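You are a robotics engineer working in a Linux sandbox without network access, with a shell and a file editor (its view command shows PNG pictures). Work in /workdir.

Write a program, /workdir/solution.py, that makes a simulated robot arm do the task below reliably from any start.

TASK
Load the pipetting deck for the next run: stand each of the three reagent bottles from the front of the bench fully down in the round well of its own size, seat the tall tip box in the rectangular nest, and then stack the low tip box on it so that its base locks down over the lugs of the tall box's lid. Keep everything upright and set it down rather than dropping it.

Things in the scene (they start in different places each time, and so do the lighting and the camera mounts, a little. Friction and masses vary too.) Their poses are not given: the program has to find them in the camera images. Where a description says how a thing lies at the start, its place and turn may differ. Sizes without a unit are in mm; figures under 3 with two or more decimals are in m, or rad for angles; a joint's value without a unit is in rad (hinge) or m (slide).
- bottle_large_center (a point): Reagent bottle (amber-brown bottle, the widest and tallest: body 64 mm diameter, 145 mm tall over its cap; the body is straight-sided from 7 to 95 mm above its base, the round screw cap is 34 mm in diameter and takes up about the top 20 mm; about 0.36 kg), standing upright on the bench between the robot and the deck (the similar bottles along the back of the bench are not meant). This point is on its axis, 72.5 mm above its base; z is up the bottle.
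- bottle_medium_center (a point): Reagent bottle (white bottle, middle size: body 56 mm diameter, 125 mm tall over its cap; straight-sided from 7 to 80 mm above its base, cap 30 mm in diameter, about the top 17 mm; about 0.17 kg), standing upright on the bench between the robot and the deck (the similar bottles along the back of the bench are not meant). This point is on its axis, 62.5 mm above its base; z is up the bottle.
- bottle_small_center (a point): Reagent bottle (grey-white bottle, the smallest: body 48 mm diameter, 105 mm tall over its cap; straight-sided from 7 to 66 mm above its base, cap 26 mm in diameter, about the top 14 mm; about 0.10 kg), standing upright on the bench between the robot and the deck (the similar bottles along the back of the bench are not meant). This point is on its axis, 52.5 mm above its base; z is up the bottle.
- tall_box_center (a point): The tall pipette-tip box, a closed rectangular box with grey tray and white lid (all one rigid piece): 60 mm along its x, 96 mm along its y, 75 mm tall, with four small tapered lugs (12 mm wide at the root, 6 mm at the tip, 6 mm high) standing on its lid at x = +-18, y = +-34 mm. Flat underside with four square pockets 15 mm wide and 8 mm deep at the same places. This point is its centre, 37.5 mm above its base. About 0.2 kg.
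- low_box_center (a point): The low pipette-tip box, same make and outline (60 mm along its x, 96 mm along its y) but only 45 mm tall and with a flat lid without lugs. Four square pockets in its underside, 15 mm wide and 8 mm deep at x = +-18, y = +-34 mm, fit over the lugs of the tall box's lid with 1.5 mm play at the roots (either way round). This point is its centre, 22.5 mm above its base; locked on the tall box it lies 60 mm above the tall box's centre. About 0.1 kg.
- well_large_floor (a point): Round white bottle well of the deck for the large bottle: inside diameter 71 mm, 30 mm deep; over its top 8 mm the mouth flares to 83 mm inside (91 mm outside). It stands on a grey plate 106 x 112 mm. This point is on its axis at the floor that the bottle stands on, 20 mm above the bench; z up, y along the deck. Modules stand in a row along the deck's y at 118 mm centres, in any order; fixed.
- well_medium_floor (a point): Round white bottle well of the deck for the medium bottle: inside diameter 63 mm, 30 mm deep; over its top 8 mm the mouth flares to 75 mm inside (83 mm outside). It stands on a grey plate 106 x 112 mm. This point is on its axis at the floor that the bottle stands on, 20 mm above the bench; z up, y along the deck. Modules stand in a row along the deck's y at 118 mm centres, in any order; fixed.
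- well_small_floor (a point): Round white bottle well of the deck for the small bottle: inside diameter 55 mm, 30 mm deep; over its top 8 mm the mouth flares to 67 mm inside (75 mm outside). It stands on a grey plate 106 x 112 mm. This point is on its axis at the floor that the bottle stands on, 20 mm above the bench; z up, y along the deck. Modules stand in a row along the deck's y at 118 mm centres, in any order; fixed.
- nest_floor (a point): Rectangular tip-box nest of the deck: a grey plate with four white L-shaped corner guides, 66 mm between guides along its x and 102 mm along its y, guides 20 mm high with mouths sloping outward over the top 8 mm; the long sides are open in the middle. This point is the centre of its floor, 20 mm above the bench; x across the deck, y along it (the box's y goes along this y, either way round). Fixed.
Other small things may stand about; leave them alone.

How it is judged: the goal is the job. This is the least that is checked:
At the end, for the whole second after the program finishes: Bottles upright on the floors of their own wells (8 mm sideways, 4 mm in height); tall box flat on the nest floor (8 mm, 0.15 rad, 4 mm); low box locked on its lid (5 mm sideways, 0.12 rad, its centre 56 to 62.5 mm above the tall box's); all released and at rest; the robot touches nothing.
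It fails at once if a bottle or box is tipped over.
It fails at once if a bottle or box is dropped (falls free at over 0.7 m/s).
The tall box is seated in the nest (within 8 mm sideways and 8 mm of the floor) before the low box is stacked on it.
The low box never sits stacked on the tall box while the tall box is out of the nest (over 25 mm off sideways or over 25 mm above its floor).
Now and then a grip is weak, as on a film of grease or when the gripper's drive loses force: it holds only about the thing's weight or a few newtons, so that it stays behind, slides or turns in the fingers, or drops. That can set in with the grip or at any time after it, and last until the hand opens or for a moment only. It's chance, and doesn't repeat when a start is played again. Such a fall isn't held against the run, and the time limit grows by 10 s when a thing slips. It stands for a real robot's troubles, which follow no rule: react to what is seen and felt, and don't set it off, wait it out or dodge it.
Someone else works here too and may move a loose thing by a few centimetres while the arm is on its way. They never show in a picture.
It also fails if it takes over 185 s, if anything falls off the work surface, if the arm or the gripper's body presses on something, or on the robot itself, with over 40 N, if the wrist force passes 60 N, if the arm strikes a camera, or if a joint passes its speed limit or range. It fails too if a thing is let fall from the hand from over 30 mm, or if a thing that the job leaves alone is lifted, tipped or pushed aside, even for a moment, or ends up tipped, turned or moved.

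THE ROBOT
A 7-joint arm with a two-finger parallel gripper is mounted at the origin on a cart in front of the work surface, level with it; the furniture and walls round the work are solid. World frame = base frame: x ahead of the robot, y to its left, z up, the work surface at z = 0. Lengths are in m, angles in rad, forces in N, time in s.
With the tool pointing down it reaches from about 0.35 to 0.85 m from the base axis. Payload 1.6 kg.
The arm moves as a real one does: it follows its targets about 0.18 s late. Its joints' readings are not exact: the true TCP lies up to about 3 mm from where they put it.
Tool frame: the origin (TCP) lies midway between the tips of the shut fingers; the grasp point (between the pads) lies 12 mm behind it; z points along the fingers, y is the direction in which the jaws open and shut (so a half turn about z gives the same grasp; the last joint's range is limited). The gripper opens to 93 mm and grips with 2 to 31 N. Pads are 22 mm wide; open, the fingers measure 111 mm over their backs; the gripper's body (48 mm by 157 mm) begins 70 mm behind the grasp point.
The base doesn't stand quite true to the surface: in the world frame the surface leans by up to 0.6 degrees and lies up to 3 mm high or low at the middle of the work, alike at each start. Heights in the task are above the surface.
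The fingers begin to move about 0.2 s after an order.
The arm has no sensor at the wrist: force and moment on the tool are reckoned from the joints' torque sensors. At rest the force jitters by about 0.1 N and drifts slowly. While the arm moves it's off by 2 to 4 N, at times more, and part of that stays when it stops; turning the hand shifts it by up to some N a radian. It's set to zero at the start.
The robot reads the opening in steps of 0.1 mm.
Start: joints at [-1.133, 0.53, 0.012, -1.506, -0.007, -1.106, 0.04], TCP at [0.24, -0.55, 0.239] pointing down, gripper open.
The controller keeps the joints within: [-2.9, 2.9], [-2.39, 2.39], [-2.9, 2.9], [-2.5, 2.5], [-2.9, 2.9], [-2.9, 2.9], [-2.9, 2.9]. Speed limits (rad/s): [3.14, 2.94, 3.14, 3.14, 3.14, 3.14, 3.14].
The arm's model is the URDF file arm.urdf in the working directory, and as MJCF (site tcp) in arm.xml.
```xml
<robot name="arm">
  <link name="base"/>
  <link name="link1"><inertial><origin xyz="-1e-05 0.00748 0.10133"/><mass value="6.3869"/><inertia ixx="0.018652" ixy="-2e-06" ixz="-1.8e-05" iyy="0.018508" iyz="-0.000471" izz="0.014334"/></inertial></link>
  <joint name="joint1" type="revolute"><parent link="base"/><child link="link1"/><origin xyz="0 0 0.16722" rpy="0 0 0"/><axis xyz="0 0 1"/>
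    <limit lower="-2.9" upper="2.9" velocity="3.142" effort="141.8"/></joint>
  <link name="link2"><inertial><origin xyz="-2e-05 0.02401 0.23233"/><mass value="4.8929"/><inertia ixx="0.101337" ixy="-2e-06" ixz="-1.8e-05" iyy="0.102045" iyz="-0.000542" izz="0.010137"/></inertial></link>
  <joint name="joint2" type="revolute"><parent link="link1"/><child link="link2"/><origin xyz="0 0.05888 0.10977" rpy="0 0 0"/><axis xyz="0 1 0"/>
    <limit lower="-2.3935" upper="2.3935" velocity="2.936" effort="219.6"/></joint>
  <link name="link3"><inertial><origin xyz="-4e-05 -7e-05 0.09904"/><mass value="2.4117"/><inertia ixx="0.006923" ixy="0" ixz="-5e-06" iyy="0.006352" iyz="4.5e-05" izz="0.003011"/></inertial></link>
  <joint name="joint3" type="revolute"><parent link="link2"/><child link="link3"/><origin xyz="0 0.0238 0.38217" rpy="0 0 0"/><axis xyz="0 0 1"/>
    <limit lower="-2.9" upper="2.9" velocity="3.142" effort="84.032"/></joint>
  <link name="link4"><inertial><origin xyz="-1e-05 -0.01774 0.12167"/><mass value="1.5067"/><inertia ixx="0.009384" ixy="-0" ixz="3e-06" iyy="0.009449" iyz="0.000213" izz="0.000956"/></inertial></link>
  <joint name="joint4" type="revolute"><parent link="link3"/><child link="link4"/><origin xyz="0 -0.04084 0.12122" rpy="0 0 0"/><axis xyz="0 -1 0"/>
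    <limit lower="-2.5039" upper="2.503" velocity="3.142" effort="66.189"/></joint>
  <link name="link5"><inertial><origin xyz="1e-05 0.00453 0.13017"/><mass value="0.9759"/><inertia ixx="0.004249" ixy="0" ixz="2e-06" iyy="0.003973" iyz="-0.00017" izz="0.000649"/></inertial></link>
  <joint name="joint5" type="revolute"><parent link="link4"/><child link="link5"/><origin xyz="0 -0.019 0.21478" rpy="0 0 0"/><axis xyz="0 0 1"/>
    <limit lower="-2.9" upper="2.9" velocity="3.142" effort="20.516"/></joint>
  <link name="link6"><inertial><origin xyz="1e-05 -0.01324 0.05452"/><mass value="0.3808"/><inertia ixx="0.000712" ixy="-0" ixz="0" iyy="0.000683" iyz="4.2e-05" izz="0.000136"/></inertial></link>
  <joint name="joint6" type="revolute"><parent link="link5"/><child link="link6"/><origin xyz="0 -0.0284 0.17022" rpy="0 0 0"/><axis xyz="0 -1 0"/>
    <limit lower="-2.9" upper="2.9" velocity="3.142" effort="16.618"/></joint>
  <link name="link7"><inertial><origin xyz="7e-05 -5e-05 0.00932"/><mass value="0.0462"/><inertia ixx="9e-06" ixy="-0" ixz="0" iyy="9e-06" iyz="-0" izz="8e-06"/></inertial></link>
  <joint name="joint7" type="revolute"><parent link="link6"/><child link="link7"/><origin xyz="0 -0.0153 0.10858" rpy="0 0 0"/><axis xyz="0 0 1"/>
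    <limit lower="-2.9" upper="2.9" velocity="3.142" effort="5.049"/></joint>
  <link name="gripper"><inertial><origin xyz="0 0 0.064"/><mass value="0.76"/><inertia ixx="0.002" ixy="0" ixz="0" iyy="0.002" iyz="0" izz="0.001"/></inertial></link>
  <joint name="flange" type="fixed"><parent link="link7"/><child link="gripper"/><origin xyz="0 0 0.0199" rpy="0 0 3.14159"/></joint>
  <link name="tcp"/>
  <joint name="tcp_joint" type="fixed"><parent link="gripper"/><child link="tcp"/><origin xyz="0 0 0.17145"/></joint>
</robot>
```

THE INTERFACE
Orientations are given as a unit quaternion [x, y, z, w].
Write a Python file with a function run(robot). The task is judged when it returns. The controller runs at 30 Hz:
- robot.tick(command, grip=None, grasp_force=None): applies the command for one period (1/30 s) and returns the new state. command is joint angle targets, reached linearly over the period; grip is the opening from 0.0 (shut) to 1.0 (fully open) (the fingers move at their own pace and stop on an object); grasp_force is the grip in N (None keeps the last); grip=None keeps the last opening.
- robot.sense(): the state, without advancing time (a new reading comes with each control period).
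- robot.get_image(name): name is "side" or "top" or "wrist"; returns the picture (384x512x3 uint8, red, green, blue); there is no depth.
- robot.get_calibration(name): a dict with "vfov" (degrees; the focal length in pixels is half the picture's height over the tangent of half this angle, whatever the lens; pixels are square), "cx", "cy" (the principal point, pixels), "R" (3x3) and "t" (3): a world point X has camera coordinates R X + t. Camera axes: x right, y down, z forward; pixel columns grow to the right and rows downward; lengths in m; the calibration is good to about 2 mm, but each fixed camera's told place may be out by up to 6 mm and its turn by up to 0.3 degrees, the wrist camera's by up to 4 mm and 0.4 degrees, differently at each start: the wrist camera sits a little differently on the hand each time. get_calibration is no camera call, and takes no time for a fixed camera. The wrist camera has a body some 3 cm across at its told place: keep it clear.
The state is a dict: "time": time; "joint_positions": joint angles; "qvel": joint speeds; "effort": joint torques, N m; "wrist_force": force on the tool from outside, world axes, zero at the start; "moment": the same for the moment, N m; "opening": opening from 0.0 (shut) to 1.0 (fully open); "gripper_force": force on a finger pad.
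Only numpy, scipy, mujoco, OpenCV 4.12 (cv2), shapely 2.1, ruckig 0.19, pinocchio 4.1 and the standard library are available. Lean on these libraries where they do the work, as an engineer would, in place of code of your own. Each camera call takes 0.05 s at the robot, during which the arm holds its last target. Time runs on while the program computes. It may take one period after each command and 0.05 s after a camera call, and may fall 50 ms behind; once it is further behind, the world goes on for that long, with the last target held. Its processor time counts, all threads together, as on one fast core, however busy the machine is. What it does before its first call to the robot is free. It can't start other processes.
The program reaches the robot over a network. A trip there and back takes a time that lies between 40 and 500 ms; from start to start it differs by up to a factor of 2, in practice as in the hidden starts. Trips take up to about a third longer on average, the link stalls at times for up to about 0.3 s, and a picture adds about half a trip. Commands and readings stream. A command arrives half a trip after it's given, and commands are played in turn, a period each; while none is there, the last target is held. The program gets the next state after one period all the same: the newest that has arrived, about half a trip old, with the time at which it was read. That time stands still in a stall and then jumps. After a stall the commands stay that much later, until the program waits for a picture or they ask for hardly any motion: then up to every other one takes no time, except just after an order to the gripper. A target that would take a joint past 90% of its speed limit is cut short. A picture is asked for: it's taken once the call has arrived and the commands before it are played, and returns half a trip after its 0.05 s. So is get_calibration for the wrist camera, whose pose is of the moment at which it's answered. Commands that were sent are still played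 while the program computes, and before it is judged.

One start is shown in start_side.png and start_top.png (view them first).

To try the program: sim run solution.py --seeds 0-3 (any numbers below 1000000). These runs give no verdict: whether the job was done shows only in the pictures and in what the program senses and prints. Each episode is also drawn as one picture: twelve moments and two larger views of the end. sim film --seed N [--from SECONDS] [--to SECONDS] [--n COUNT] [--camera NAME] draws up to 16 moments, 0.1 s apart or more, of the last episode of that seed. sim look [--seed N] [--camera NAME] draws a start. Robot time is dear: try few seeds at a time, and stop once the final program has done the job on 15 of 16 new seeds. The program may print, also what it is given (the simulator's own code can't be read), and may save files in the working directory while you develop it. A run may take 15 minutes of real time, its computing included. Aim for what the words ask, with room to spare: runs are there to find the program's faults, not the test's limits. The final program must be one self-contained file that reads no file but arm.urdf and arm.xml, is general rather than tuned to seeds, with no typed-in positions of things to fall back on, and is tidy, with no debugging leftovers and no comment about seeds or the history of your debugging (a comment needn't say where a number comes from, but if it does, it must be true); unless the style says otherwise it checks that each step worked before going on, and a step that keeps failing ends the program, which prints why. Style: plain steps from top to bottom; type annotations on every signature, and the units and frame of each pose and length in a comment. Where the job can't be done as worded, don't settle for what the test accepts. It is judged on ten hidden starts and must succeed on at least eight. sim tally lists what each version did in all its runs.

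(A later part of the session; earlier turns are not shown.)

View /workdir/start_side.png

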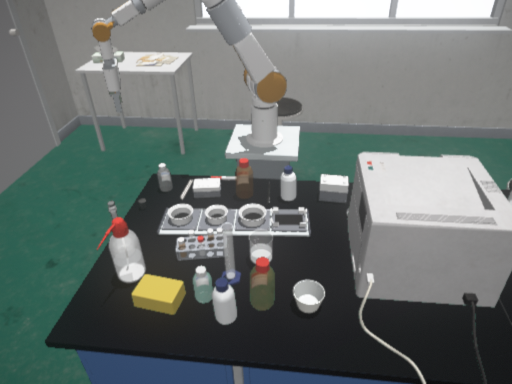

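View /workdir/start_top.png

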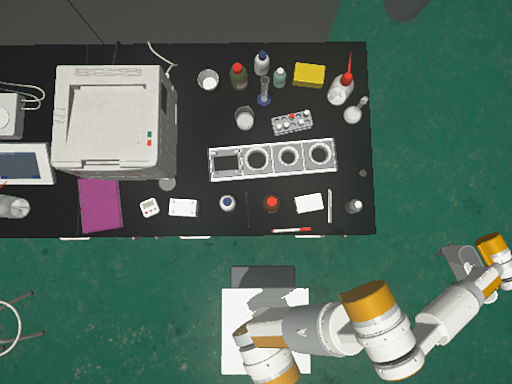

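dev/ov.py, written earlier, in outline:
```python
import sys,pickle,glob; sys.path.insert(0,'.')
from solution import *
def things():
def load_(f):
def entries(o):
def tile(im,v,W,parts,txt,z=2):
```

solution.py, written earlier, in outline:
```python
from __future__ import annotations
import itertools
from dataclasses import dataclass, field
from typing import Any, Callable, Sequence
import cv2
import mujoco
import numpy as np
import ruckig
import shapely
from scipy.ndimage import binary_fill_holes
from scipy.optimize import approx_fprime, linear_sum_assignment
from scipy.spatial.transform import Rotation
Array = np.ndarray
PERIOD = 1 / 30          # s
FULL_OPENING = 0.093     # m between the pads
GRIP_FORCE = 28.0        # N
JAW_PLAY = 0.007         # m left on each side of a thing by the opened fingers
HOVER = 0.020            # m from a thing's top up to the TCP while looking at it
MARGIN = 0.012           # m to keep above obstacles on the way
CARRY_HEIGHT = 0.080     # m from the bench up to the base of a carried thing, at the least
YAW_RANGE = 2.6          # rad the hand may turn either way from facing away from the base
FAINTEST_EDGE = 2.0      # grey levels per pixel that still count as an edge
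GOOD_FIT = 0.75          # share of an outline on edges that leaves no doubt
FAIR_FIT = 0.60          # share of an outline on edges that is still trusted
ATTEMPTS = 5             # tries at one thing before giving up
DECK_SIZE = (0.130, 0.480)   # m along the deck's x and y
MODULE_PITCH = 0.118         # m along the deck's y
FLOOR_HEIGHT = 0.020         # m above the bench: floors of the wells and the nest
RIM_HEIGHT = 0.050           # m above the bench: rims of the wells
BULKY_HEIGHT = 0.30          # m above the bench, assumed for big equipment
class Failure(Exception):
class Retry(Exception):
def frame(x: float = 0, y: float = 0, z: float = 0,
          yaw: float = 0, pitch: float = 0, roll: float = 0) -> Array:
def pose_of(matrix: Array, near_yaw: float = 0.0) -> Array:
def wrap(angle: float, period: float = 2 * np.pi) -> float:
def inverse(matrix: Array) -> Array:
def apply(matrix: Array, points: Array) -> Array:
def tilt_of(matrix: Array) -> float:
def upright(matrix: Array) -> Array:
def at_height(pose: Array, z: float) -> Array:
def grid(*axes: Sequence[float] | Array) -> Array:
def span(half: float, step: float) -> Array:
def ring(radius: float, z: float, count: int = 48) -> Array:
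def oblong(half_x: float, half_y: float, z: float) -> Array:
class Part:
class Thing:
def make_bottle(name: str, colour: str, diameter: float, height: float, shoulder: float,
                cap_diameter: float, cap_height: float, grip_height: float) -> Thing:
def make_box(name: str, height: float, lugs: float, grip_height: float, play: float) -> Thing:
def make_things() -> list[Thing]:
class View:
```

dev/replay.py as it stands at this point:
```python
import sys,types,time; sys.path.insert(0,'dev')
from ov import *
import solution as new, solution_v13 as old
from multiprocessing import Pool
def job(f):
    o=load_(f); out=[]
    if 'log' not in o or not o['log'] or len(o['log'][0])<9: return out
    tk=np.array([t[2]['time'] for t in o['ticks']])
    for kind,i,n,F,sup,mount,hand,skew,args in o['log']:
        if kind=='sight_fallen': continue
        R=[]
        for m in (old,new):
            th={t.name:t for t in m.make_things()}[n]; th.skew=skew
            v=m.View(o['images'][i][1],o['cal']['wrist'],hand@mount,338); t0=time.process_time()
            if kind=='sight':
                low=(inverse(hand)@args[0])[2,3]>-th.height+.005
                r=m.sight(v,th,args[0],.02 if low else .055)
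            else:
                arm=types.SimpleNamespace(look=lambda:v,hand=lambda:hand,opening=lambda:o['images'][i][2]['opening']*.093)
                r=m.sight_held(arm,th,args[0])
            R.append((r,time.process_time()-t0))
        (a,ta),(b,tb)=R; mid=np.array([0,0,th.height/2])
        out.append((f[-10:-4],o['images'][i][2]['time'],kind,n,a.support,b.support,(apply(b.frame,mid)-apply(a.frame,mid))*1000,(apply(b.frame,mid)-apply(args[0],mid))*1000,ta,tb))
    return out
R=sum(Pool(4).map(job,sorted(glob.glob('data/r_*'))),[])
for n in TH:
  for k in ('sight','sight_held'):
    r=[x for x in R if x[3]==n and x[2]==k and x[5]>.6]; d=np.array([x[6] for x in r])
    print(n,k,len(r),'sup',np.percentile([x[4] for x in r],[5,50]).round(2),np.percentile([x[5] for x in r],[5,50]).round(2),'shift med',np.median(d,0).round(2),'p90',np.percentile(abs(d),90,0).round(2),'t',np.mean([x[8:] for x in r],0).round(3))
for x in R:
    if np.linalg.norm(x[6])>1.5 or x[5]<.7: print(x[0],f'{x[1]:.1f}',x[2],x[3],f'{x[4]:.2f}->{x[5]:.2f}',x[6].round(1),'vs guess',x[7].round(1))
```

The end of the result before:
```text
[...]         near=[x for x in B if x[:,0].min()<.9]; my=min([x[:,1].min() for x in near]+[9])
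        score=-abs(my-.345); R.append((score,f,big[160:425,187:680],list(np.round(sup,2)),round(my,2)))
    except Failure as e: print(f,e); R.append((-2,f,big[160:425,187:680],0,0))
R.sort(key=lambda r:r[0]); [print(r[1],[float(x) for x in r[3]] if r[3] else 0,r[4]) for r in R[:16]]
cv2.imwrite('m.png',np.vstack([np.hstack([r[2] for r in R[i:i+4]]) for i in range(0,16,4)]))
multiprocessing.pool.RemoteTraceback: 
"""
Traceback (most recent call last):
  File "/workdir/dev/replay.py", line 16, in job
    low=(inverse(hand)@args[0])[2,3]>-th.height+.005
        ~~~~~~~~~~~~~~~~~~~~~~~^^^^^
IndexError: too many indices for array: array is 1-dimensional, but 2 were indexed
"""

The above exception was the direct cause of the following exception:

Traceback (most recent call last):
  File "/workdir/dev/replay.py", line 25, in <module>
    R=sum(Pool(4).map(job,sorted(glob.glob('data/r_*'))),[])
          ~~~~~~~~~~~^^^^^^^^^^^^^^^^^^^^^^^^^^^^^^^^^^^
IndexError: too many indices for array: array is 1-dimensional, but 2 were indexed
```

```bash
cd /workdir && sed -i "s/if kind=='sight_fallen': continue/if kind=='sight_fallen' or len(args)!=1 or args[0].shape!=(4,4): continue/" dev/replay.py && OMP_NUM_THREADS=1 python dev/replay.py
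```

```bash
cd /workdir && cat > dev/replay_top.py <<'E'
import sys,types; sys.path.insert(0,'dev')
from ov import *
import solution as new, solution_v13 as old
from multiprocessing import Pool
cal=pickle.load(open('data/p0.pkl','rb'))['top'][1]
def job(f):
    im=cv2.imread(f); out=[]
    for m in (old,new):
        top=m.View(im[...,::-1],cal,camera_frame(cal),384); T=m.make_things(); d=m.spot_deck(top)
        for i,th in enumerate(T): th.frame=m.spot_thing(top,th,d,T[:i])
        out.append(np.array([t.frame[:2,3] for t in T]))
    return f,np.linalg.norm(out[0]-out[1],axis=1)*1000
def deck(f):
    o=load_(f); out=[]
    if 'log' not in o or not o['log'] or len(o['log'][0])<9: return None
    md=mujoco.MjModel.from_xml_path('arm.xml'); d=mujoco.MjData(md)
    def hand(s):
        d.qpos[:]=s['joint_positions']; mujoco.mj_kinematics(md,d); h=np.eye(4); h[:3,:3]=d.site_xmat[0].reshape(3,3); h[:3,3]=d.site_xpos[0]; return h@Arm.FLIP
    mount=inverse(hand(o['ticks'][0][2]))@camera_frame(o['cal']['wrist'])
    for m in (old,new):
        m.travel=lambda *a:None; it=iter(o['images'][1:4])
        def look(): _,im,s=next(it); return m.View(im,o['cal']['wrist'],hand(s)@mount,338)
        arm=types.SimpleNamespace(look=look,mount=mount); top=m.View(o['images'][0][1],o['cal']['top'],camera_frame(o['cal']['top']),384)
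        c=m.Cell(m.make_things(),m.spot_deck(top),[],None); m.survey_deck(arm,c,top); out.append(np.array([t.seat[:3,3] for t in c.things[:4]]+[arm.mount[:3,3]]))
    return abs(out[0]-out[1]).max()*1000
P=Pool(4); R=P.map(job,sorted(glob.glob('looks/big_*.png')+glob.glob('looks/top_*.png'))); print(len(R),np.median([r[1] for r in R],0))
for f,d in R:
    if d.max()>3: print(f,d.round(1))
print(np.round([x for x in P.map(deck,sorted(glob.glob('data/r_*'))) if x is not None],2))
E
OMP_NUM_THREADS=1 python dev/replay_top.py
```

```text
large bottle sight 32 sup [0.88 0.97] [0.9  0.97] shift med [0. 0. 0.] p90 [0.13 0.98 0.25] t [0.041 0.044]
large bottle sight_held 18 sup [0.91 0.94] [0.91 0.95] shift med [0. 0. 0.] p90 [0. 0. 0.] t [0.067 0.066]
medium bottle sight 27 sup [0.88 0.98] [0.91 0.98] shift med [0. 0. 0.] p90 [0.03 0.08 0.27] t [0.038 0.042]
medium bottle sight_held 18 sup [0.88 0.92] [0.88 0.93] shift med [0. 0. 0.] p90 [0.02 0.01 0.03] t [0.059 0.059]
small bottle sight 29 sup [0.75 0.93] [0.79 0.94] shift med [0. 0. 0.] p90 [0.03 0.07 0.16] t [0.039 0.042]
small bottle sight_held 18 sup [0.75 0.87] [0.75 0.89] shift med [-0.  0. -0.] p90 [0.04 0.01 0.07] t [0.09  0.089]
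tall box sight 51 sup [0.67 0.89] [0.63 0.88] shift med [0.01 0.   0.08] p90 [0.21 0.67 0.51] t [0.122 0.186]
tall box sight_held 20 sup [0.68 0.89] [0.84 0.88] shift med [-0.03 -0.06  0.1 ] p90 [0.11 0.21 0.22] t [0.09  0.137]
low box sight 32 sup [0.61 0.93] [0.64 0.93] shift med [0. 0. 0.] p90 [0.04 0.12 0.21] t [0.11  0.114]
low box sight_held 12 sup [0.86 0.92] [0.86 0.92] shift med [0. 0. 0.] p90 [0.   0.01 0.01] t [0.093 0.092]
670559 66.1 sight low box 0.59->0.64 [0.1 0.2 0.7] vs guess [-1.3 -7.3  3.3]
670559 78.4 sight tall box 0.39->0.29 [0.4 1.4 3.4] vs guess [29.6 -2.3  0.7]
670559 78.4 sight tall box 0.47->0.39 [-13.9   2.4   1.9] vs guess [37.8 33.5  0.3]
670559 83.7 sight tall box 0.52->0.43 [ 0.  -0.3 -0. ] vs guess [ 2.8  0.4 -1.5]
670559 83.7 sight tall box 0.51->0.41 [ 0.   0.2 -0. ] vs guess [0.9 0.7 5.2]
670559 88.9 sight tall box 0.55->0.40 [-0.3  0.6  5.1] vs guess [ 0.8 -0.4 -0.4]
670559 88.9 sight tall box 0.55->0.40 [45.9 35.7 -9.9] vs guess [49.2 34.1 -2.1]
670559 94.1 sight tall box 0.53->0.36 [-0.5 -2.3  5.4] vs guess [ 0.8 -0.3 -1.2]
670559 94.1 sight tall box 0.47->0.43 [-45.8 -34.2   9.3] vs guess [3.  1.6 6.5]
670559 99.3 sight tall box 0.52->0.37 [-0.5  1.   5.5] vs guess [ 0.3 -0.7 -1.4]
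670559 99.3 sight tall box 0.53->0.39 [44.7 35.7 -8. ] vs guess [44.5 36.4 -2.8]
670738 47.7 sight_held small bottle 0.84->0.63 [ 0.2  0.3 -0.1] vs guess [-0.2 -0.2  0.5]
670738 58.9 sight tall box 0.45->0.36 [19.8 -6.2 -2.2] vs guess [ 18.2 -11.3  -4.7]
670738 58.9 sight tall box 0.43->0.34 [13.8  2.3  2.5] vs guess [-1.4 -1.8 -1.2]
670738 61.2 sight low box 0.66->0.67 [-0. -0. -0.] vs guess [-7.9  4.6  3.2]
670738 76.1 sight tall box 0.55->0.32 [31.  -5.4 -9.8] vs guess [31.8 -6.1  0.1]
670738 76.1 sight tall box 0.56->0.42 [-0.   0.3  0. ] vs guess [ 4.1  3.1 -4.4]
670738 81.0 sight tall box 0.54->0.44 [ 0.2 -8.3 -0.1] vs guess [ 1.6 -4.8 -2. ]
670738 81.0 sight tall box 0.54->0.44 [-0.   0.1  0. ] vs guess [0.  0.3 5.8]
670738 86.2 sight tall box 0.52->0.42 [ -0.1 -10.2  -0.9] vs guess [16.3 -9.4  1. ]
670738 86.2 sight tall box 0.44->0.39 [21.9  1.6  6.3] vs guess [34.5  7.7  0.3]
670738 91.6 sight tall box 0.54->0.44 [ 0.1 -5.5 -0.1] vs guess [ 1.4 -2.4  2.4]
670738 91.6 sight tall box 0.55->0.42 [-0.  -0.3 -0.1] vs guess [ 0.  -0.3  5.9]
670738 96.3 sight tall box 0.54->0.44 [ 0.2 -8.2 -0.1] vs guess [ 2.  -5.6  1.4]
670738 96.3 sight tall box 0.54->0.44 [ 0. -0. -0.] vs guess [0.  0.4 6.2]
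801435 58.4 sight tall box 0.46->0.38 [ 8.3 -7.  -0.3] vs guess [  6.7 -12.1  -3.2]
801435 60.5 sight low box 0.67->0.67 [-0.2 -0.2 -0.3] vs guess [-7.9  4.6  3.4]
801435 79.4 sight tall box 0.76->0.65 [ 0.  0. -0.] vs guess [-3.   0.5  3.6]
801435 82.0 sight tall box 0.73->0.63 [ 0.  0. -0.] vs guess [0.5 0.1 0. ]
801435 83.7 sight_held tall box 0.69->0.46 [5.5 0.3 4.3] vs guess [ 0.4 -0.5  2.5]
801435 89.1 sight tall box 0.80->0.66 [-0.  -0.  -0.1] vs guess [-1.7 -4.4 -1.3]
801435 91.6 sight tall box 0.76->0.62 [ 0. -0. -0.] vs guess [0.3 0.4 0.3]
801435 93.2 sight_held tall box 0.62->0.55 [ 1.4 -1.7  5.6] vs guess [-4.9 -1.1 -1.1]
801777 61.5 sight low box 0.66->0.66 [-0.  -0.  -0.2] vs guess [-2.9 -1.6  3.8]
682238 63.7 sight low box 0.55->0.59 [ 0.  -0.1  0.9] vs guess [-1.9  0.6  1.1]
682242 64.2 sight low box 0.57->0.64 [-9.8  2.8  8. ] vs guess [-5.1 -1.1  4.8]
683534 65.7 sight low box 0.63->0.64 [ 0.  -0.   0.2] vs guess [-3.4  0.6  1.7]
030652 61.8 sight low box 0.52->0.55 [-10.1  -5.5  -0.2] vs guess [-6.  -5.4  1.5]
030652 75.6 sight tall box 0.67->0.84 [  0.6 -15.3   0.6] vs guess [ 0.2 -0.3  0.7]
030652 77.8 sight tall box 0.80->0.63 [-0. -0.  0.] vs guess [1.4 2.1 2.3]
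030652 77.8 sight tall box 0.68->0.92 [  0.5 -14.4   1.8] vs guess [ 0.4 -0.3  0.7]
030652 80.4 sight tall box 0.60->0.51 [ -8.4 -16.3  -4. ] vs guess [-0.6 -3.4 -0.1]
030652 82.1 sight tall box 0.63->0.45 [ 0.2 -4.4  1.6] vs guess [ -4.9 -16.2  -4.4]
030652 82.1 sight tall box 0.72->0.85 [ 0.4 -9.3  0.6] vs guess [ 0.7 -0.4  0.4]
030652 84.1 sight tall box 0.66->0.89 [  0.4 -13.8   0.1] vs guess [-0.2 -9.2  1. ]
030652 87.2 sight tall box 0.73->0.51 [-0.2  7.5  0. ] vs guess [ 0.1  2.9 -0.1]
030652 89.1 sight_held tall box 0.65->0.53 [-0.1 -0.  -0. ] vs guess [ 0.2  0.3 -0.4]
030652 90.6 sight_held tall box 0.60->0.48 [-0.1 -0.   0. ] vs guess [0.  0.1 0. ]
030652 95.6 sight tall box 0.72->0.62 [0.1 3.  0.7] vs guess [-2.3  2.1  2.1]
030652 95.6 sight tall box 0.50->0.56 [ 2.3 12.1  2.6] vs guess [0.7 0.5 3.8]
030652 98.7 sight tall box 0.72->0.52 [-0.1  4.   0. ] vs guess [-0.6 15.4 -0.3]
030652 100.3 sight tall box 0.72->0.58 [-0.   1.2 -0. ] vs guess [ 0.  -9.   2.5]
030652 100.3 sight tall box 0.48->0.51 [ 0.2 -3.1 -2. ] vs guess [ 0.9 -1.7  2.5]
030652 102.4 sight tall box 0.51->0.54 [-0.2 16.5  0.8] vs guess [0.7 1.7 4.7]
```

```text
168 [0. 0. 0. 0. 0.]
looks/top_110.png [  0.    0.  281.4   0.    0. ]
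[0.16 0.14 0.02 0.02 0.03 0.04 0.07 0.   0.08 0.04 0.01 0.01 0.02 0.02 0.01 0.05 0.11 0.01 0.01 0.02 0.  ]
```

```bash
cd /workdir && cat > dev/t110.py <<'E'
import sys,types; sys.path.insert(0,'dev')
from ov import *
import solution as new, solution_v13 as old
from multiprocessing import Pool
cal=pickle.load(open('data/p0.pkl','rb'))['top'][1]
def job(f):
  im=cv2.imread(f); out=[]
  for m in (old,new):
    pool=[]; bo=m.best_of; m.best_of=lambda fs:(pool.append(fs),bo(fs))[1]
    top=m.View(im[...,::-1],cal,camera_frame(cal),384); T=m.make_things(); d=m.spot_deck(top)
    for i,th in enumerate(T[:3]): th.frame=m.spot_thing(top,th,d,T[:i])
    m.best_of=bo
    fs=sorted(pool[2],key=lambda r:-r.support); second=[r for r in fs if np.linalg.norm((r.frame-fs[0].frame)[:2,3])>.03]
    out.append((round(fs[0].support,2),round(second[0].support,2) if second else 0,top.pixels(apply(fs[0].frame,np.array([0,0,.105]))).round(),top.pixels(apply(second[0].frame,np.array([0,0,.105]))).round() if second else None))
  return f,out
R=Pool(4).map(job,sorted(glob.glob('looks/big_*.png')+glob.glob('looks/top_*.png')))
R.sort(key=lambda r:min(o[0]-o[1] for o in r[1])); T=[]
for f,o in R[:12]:
    print(f,o); big=cv2.resize(cv2.imread(f),None,fx=2.4,fy=2.4,interpolation=cv2.INTER_CUBIC)
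    for p,c,r in ((o[0][2],(0,255,0),22),(o[0][3],(0,0,255),22),(o[1][2],(255,255,0),28)): cv2.circle(big,tuple((p*2.4).astype(int)),r,c,1)
    T.append(big[280:600,380:960])
sheet(T,3)
E
OMP_NUM_THREADS=1 python dev/t110.py
```

View /workdir/m.png

```text
looks/big_310.png [(0.64, 0.57, array([361., 177.]), array([352., 163.])), (0.64, 0.64, array([361., 177.]), array([352., 163.]))]
looks/big_209.png [(0.69, 0.68, array([267., 206.]), array([143., 210.])), (0.69, 0.68, array([267., 206.]), array([143., 210.]))]
looks/top_110.png [(0.7, 0.68, array([218., 206.]), array([138., 203.])), (0.75, 0.7, array([138., 203.]), array([218., 206.]))]
looks/big_226.png [(0.75, 0.64, array([240., 203.]), array([355., 181.])), (0.75, 0.71, array([240., 203.]), array([355., 181.]))]
looks/big_319.png [(0.74, 0.68, array([234., 193.]), array([363., 180.])), (0.74, 0.68, array([234., 193.]), array([363., 180.]))]
looks/big_230.png [(0.75, 0.61, array([262., 192.]), array([358., 174.])), (0.75, 0.64, array([262., 192.]), array([108., 168.]))]
looks/big_271.png [(0.82, 0.59, array([312., 204.]), array([271., 235.])), (0.82, 0.71, array([312., 204.]), array([325., 197.]))]
looks/top_108.png [(0.79, 0.57, array([309., 201.]), array([323., 202.])), (0.79, 0.68, array([309., 201.]), array([323., 202.]))]
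looks/top_134.png [(0.75, 0.57, array([272., 205.]), array([366., 176.])), (0.75, 0.64, array([272., 205.]), array([366., 176.]))]
looks/big_265.png [(0.74, 0.54, array([225., 201.]), array([360., 166.])), (0.71, 0.59, array([225., 201.]), array([286., 232.]))]
looks/top_136.png [(0.69, 0.57, array([300., 191.]), array([363., 165.])), (0.69, 0.57, array([300., 191.]), array([363., 165.]))]
looks/big_237.png [(0.78, 0.61, array([268., 190.]), array([357., 177.])), (0.78, 0.64, array([268., 190.]), array([357., 177.]))]
```

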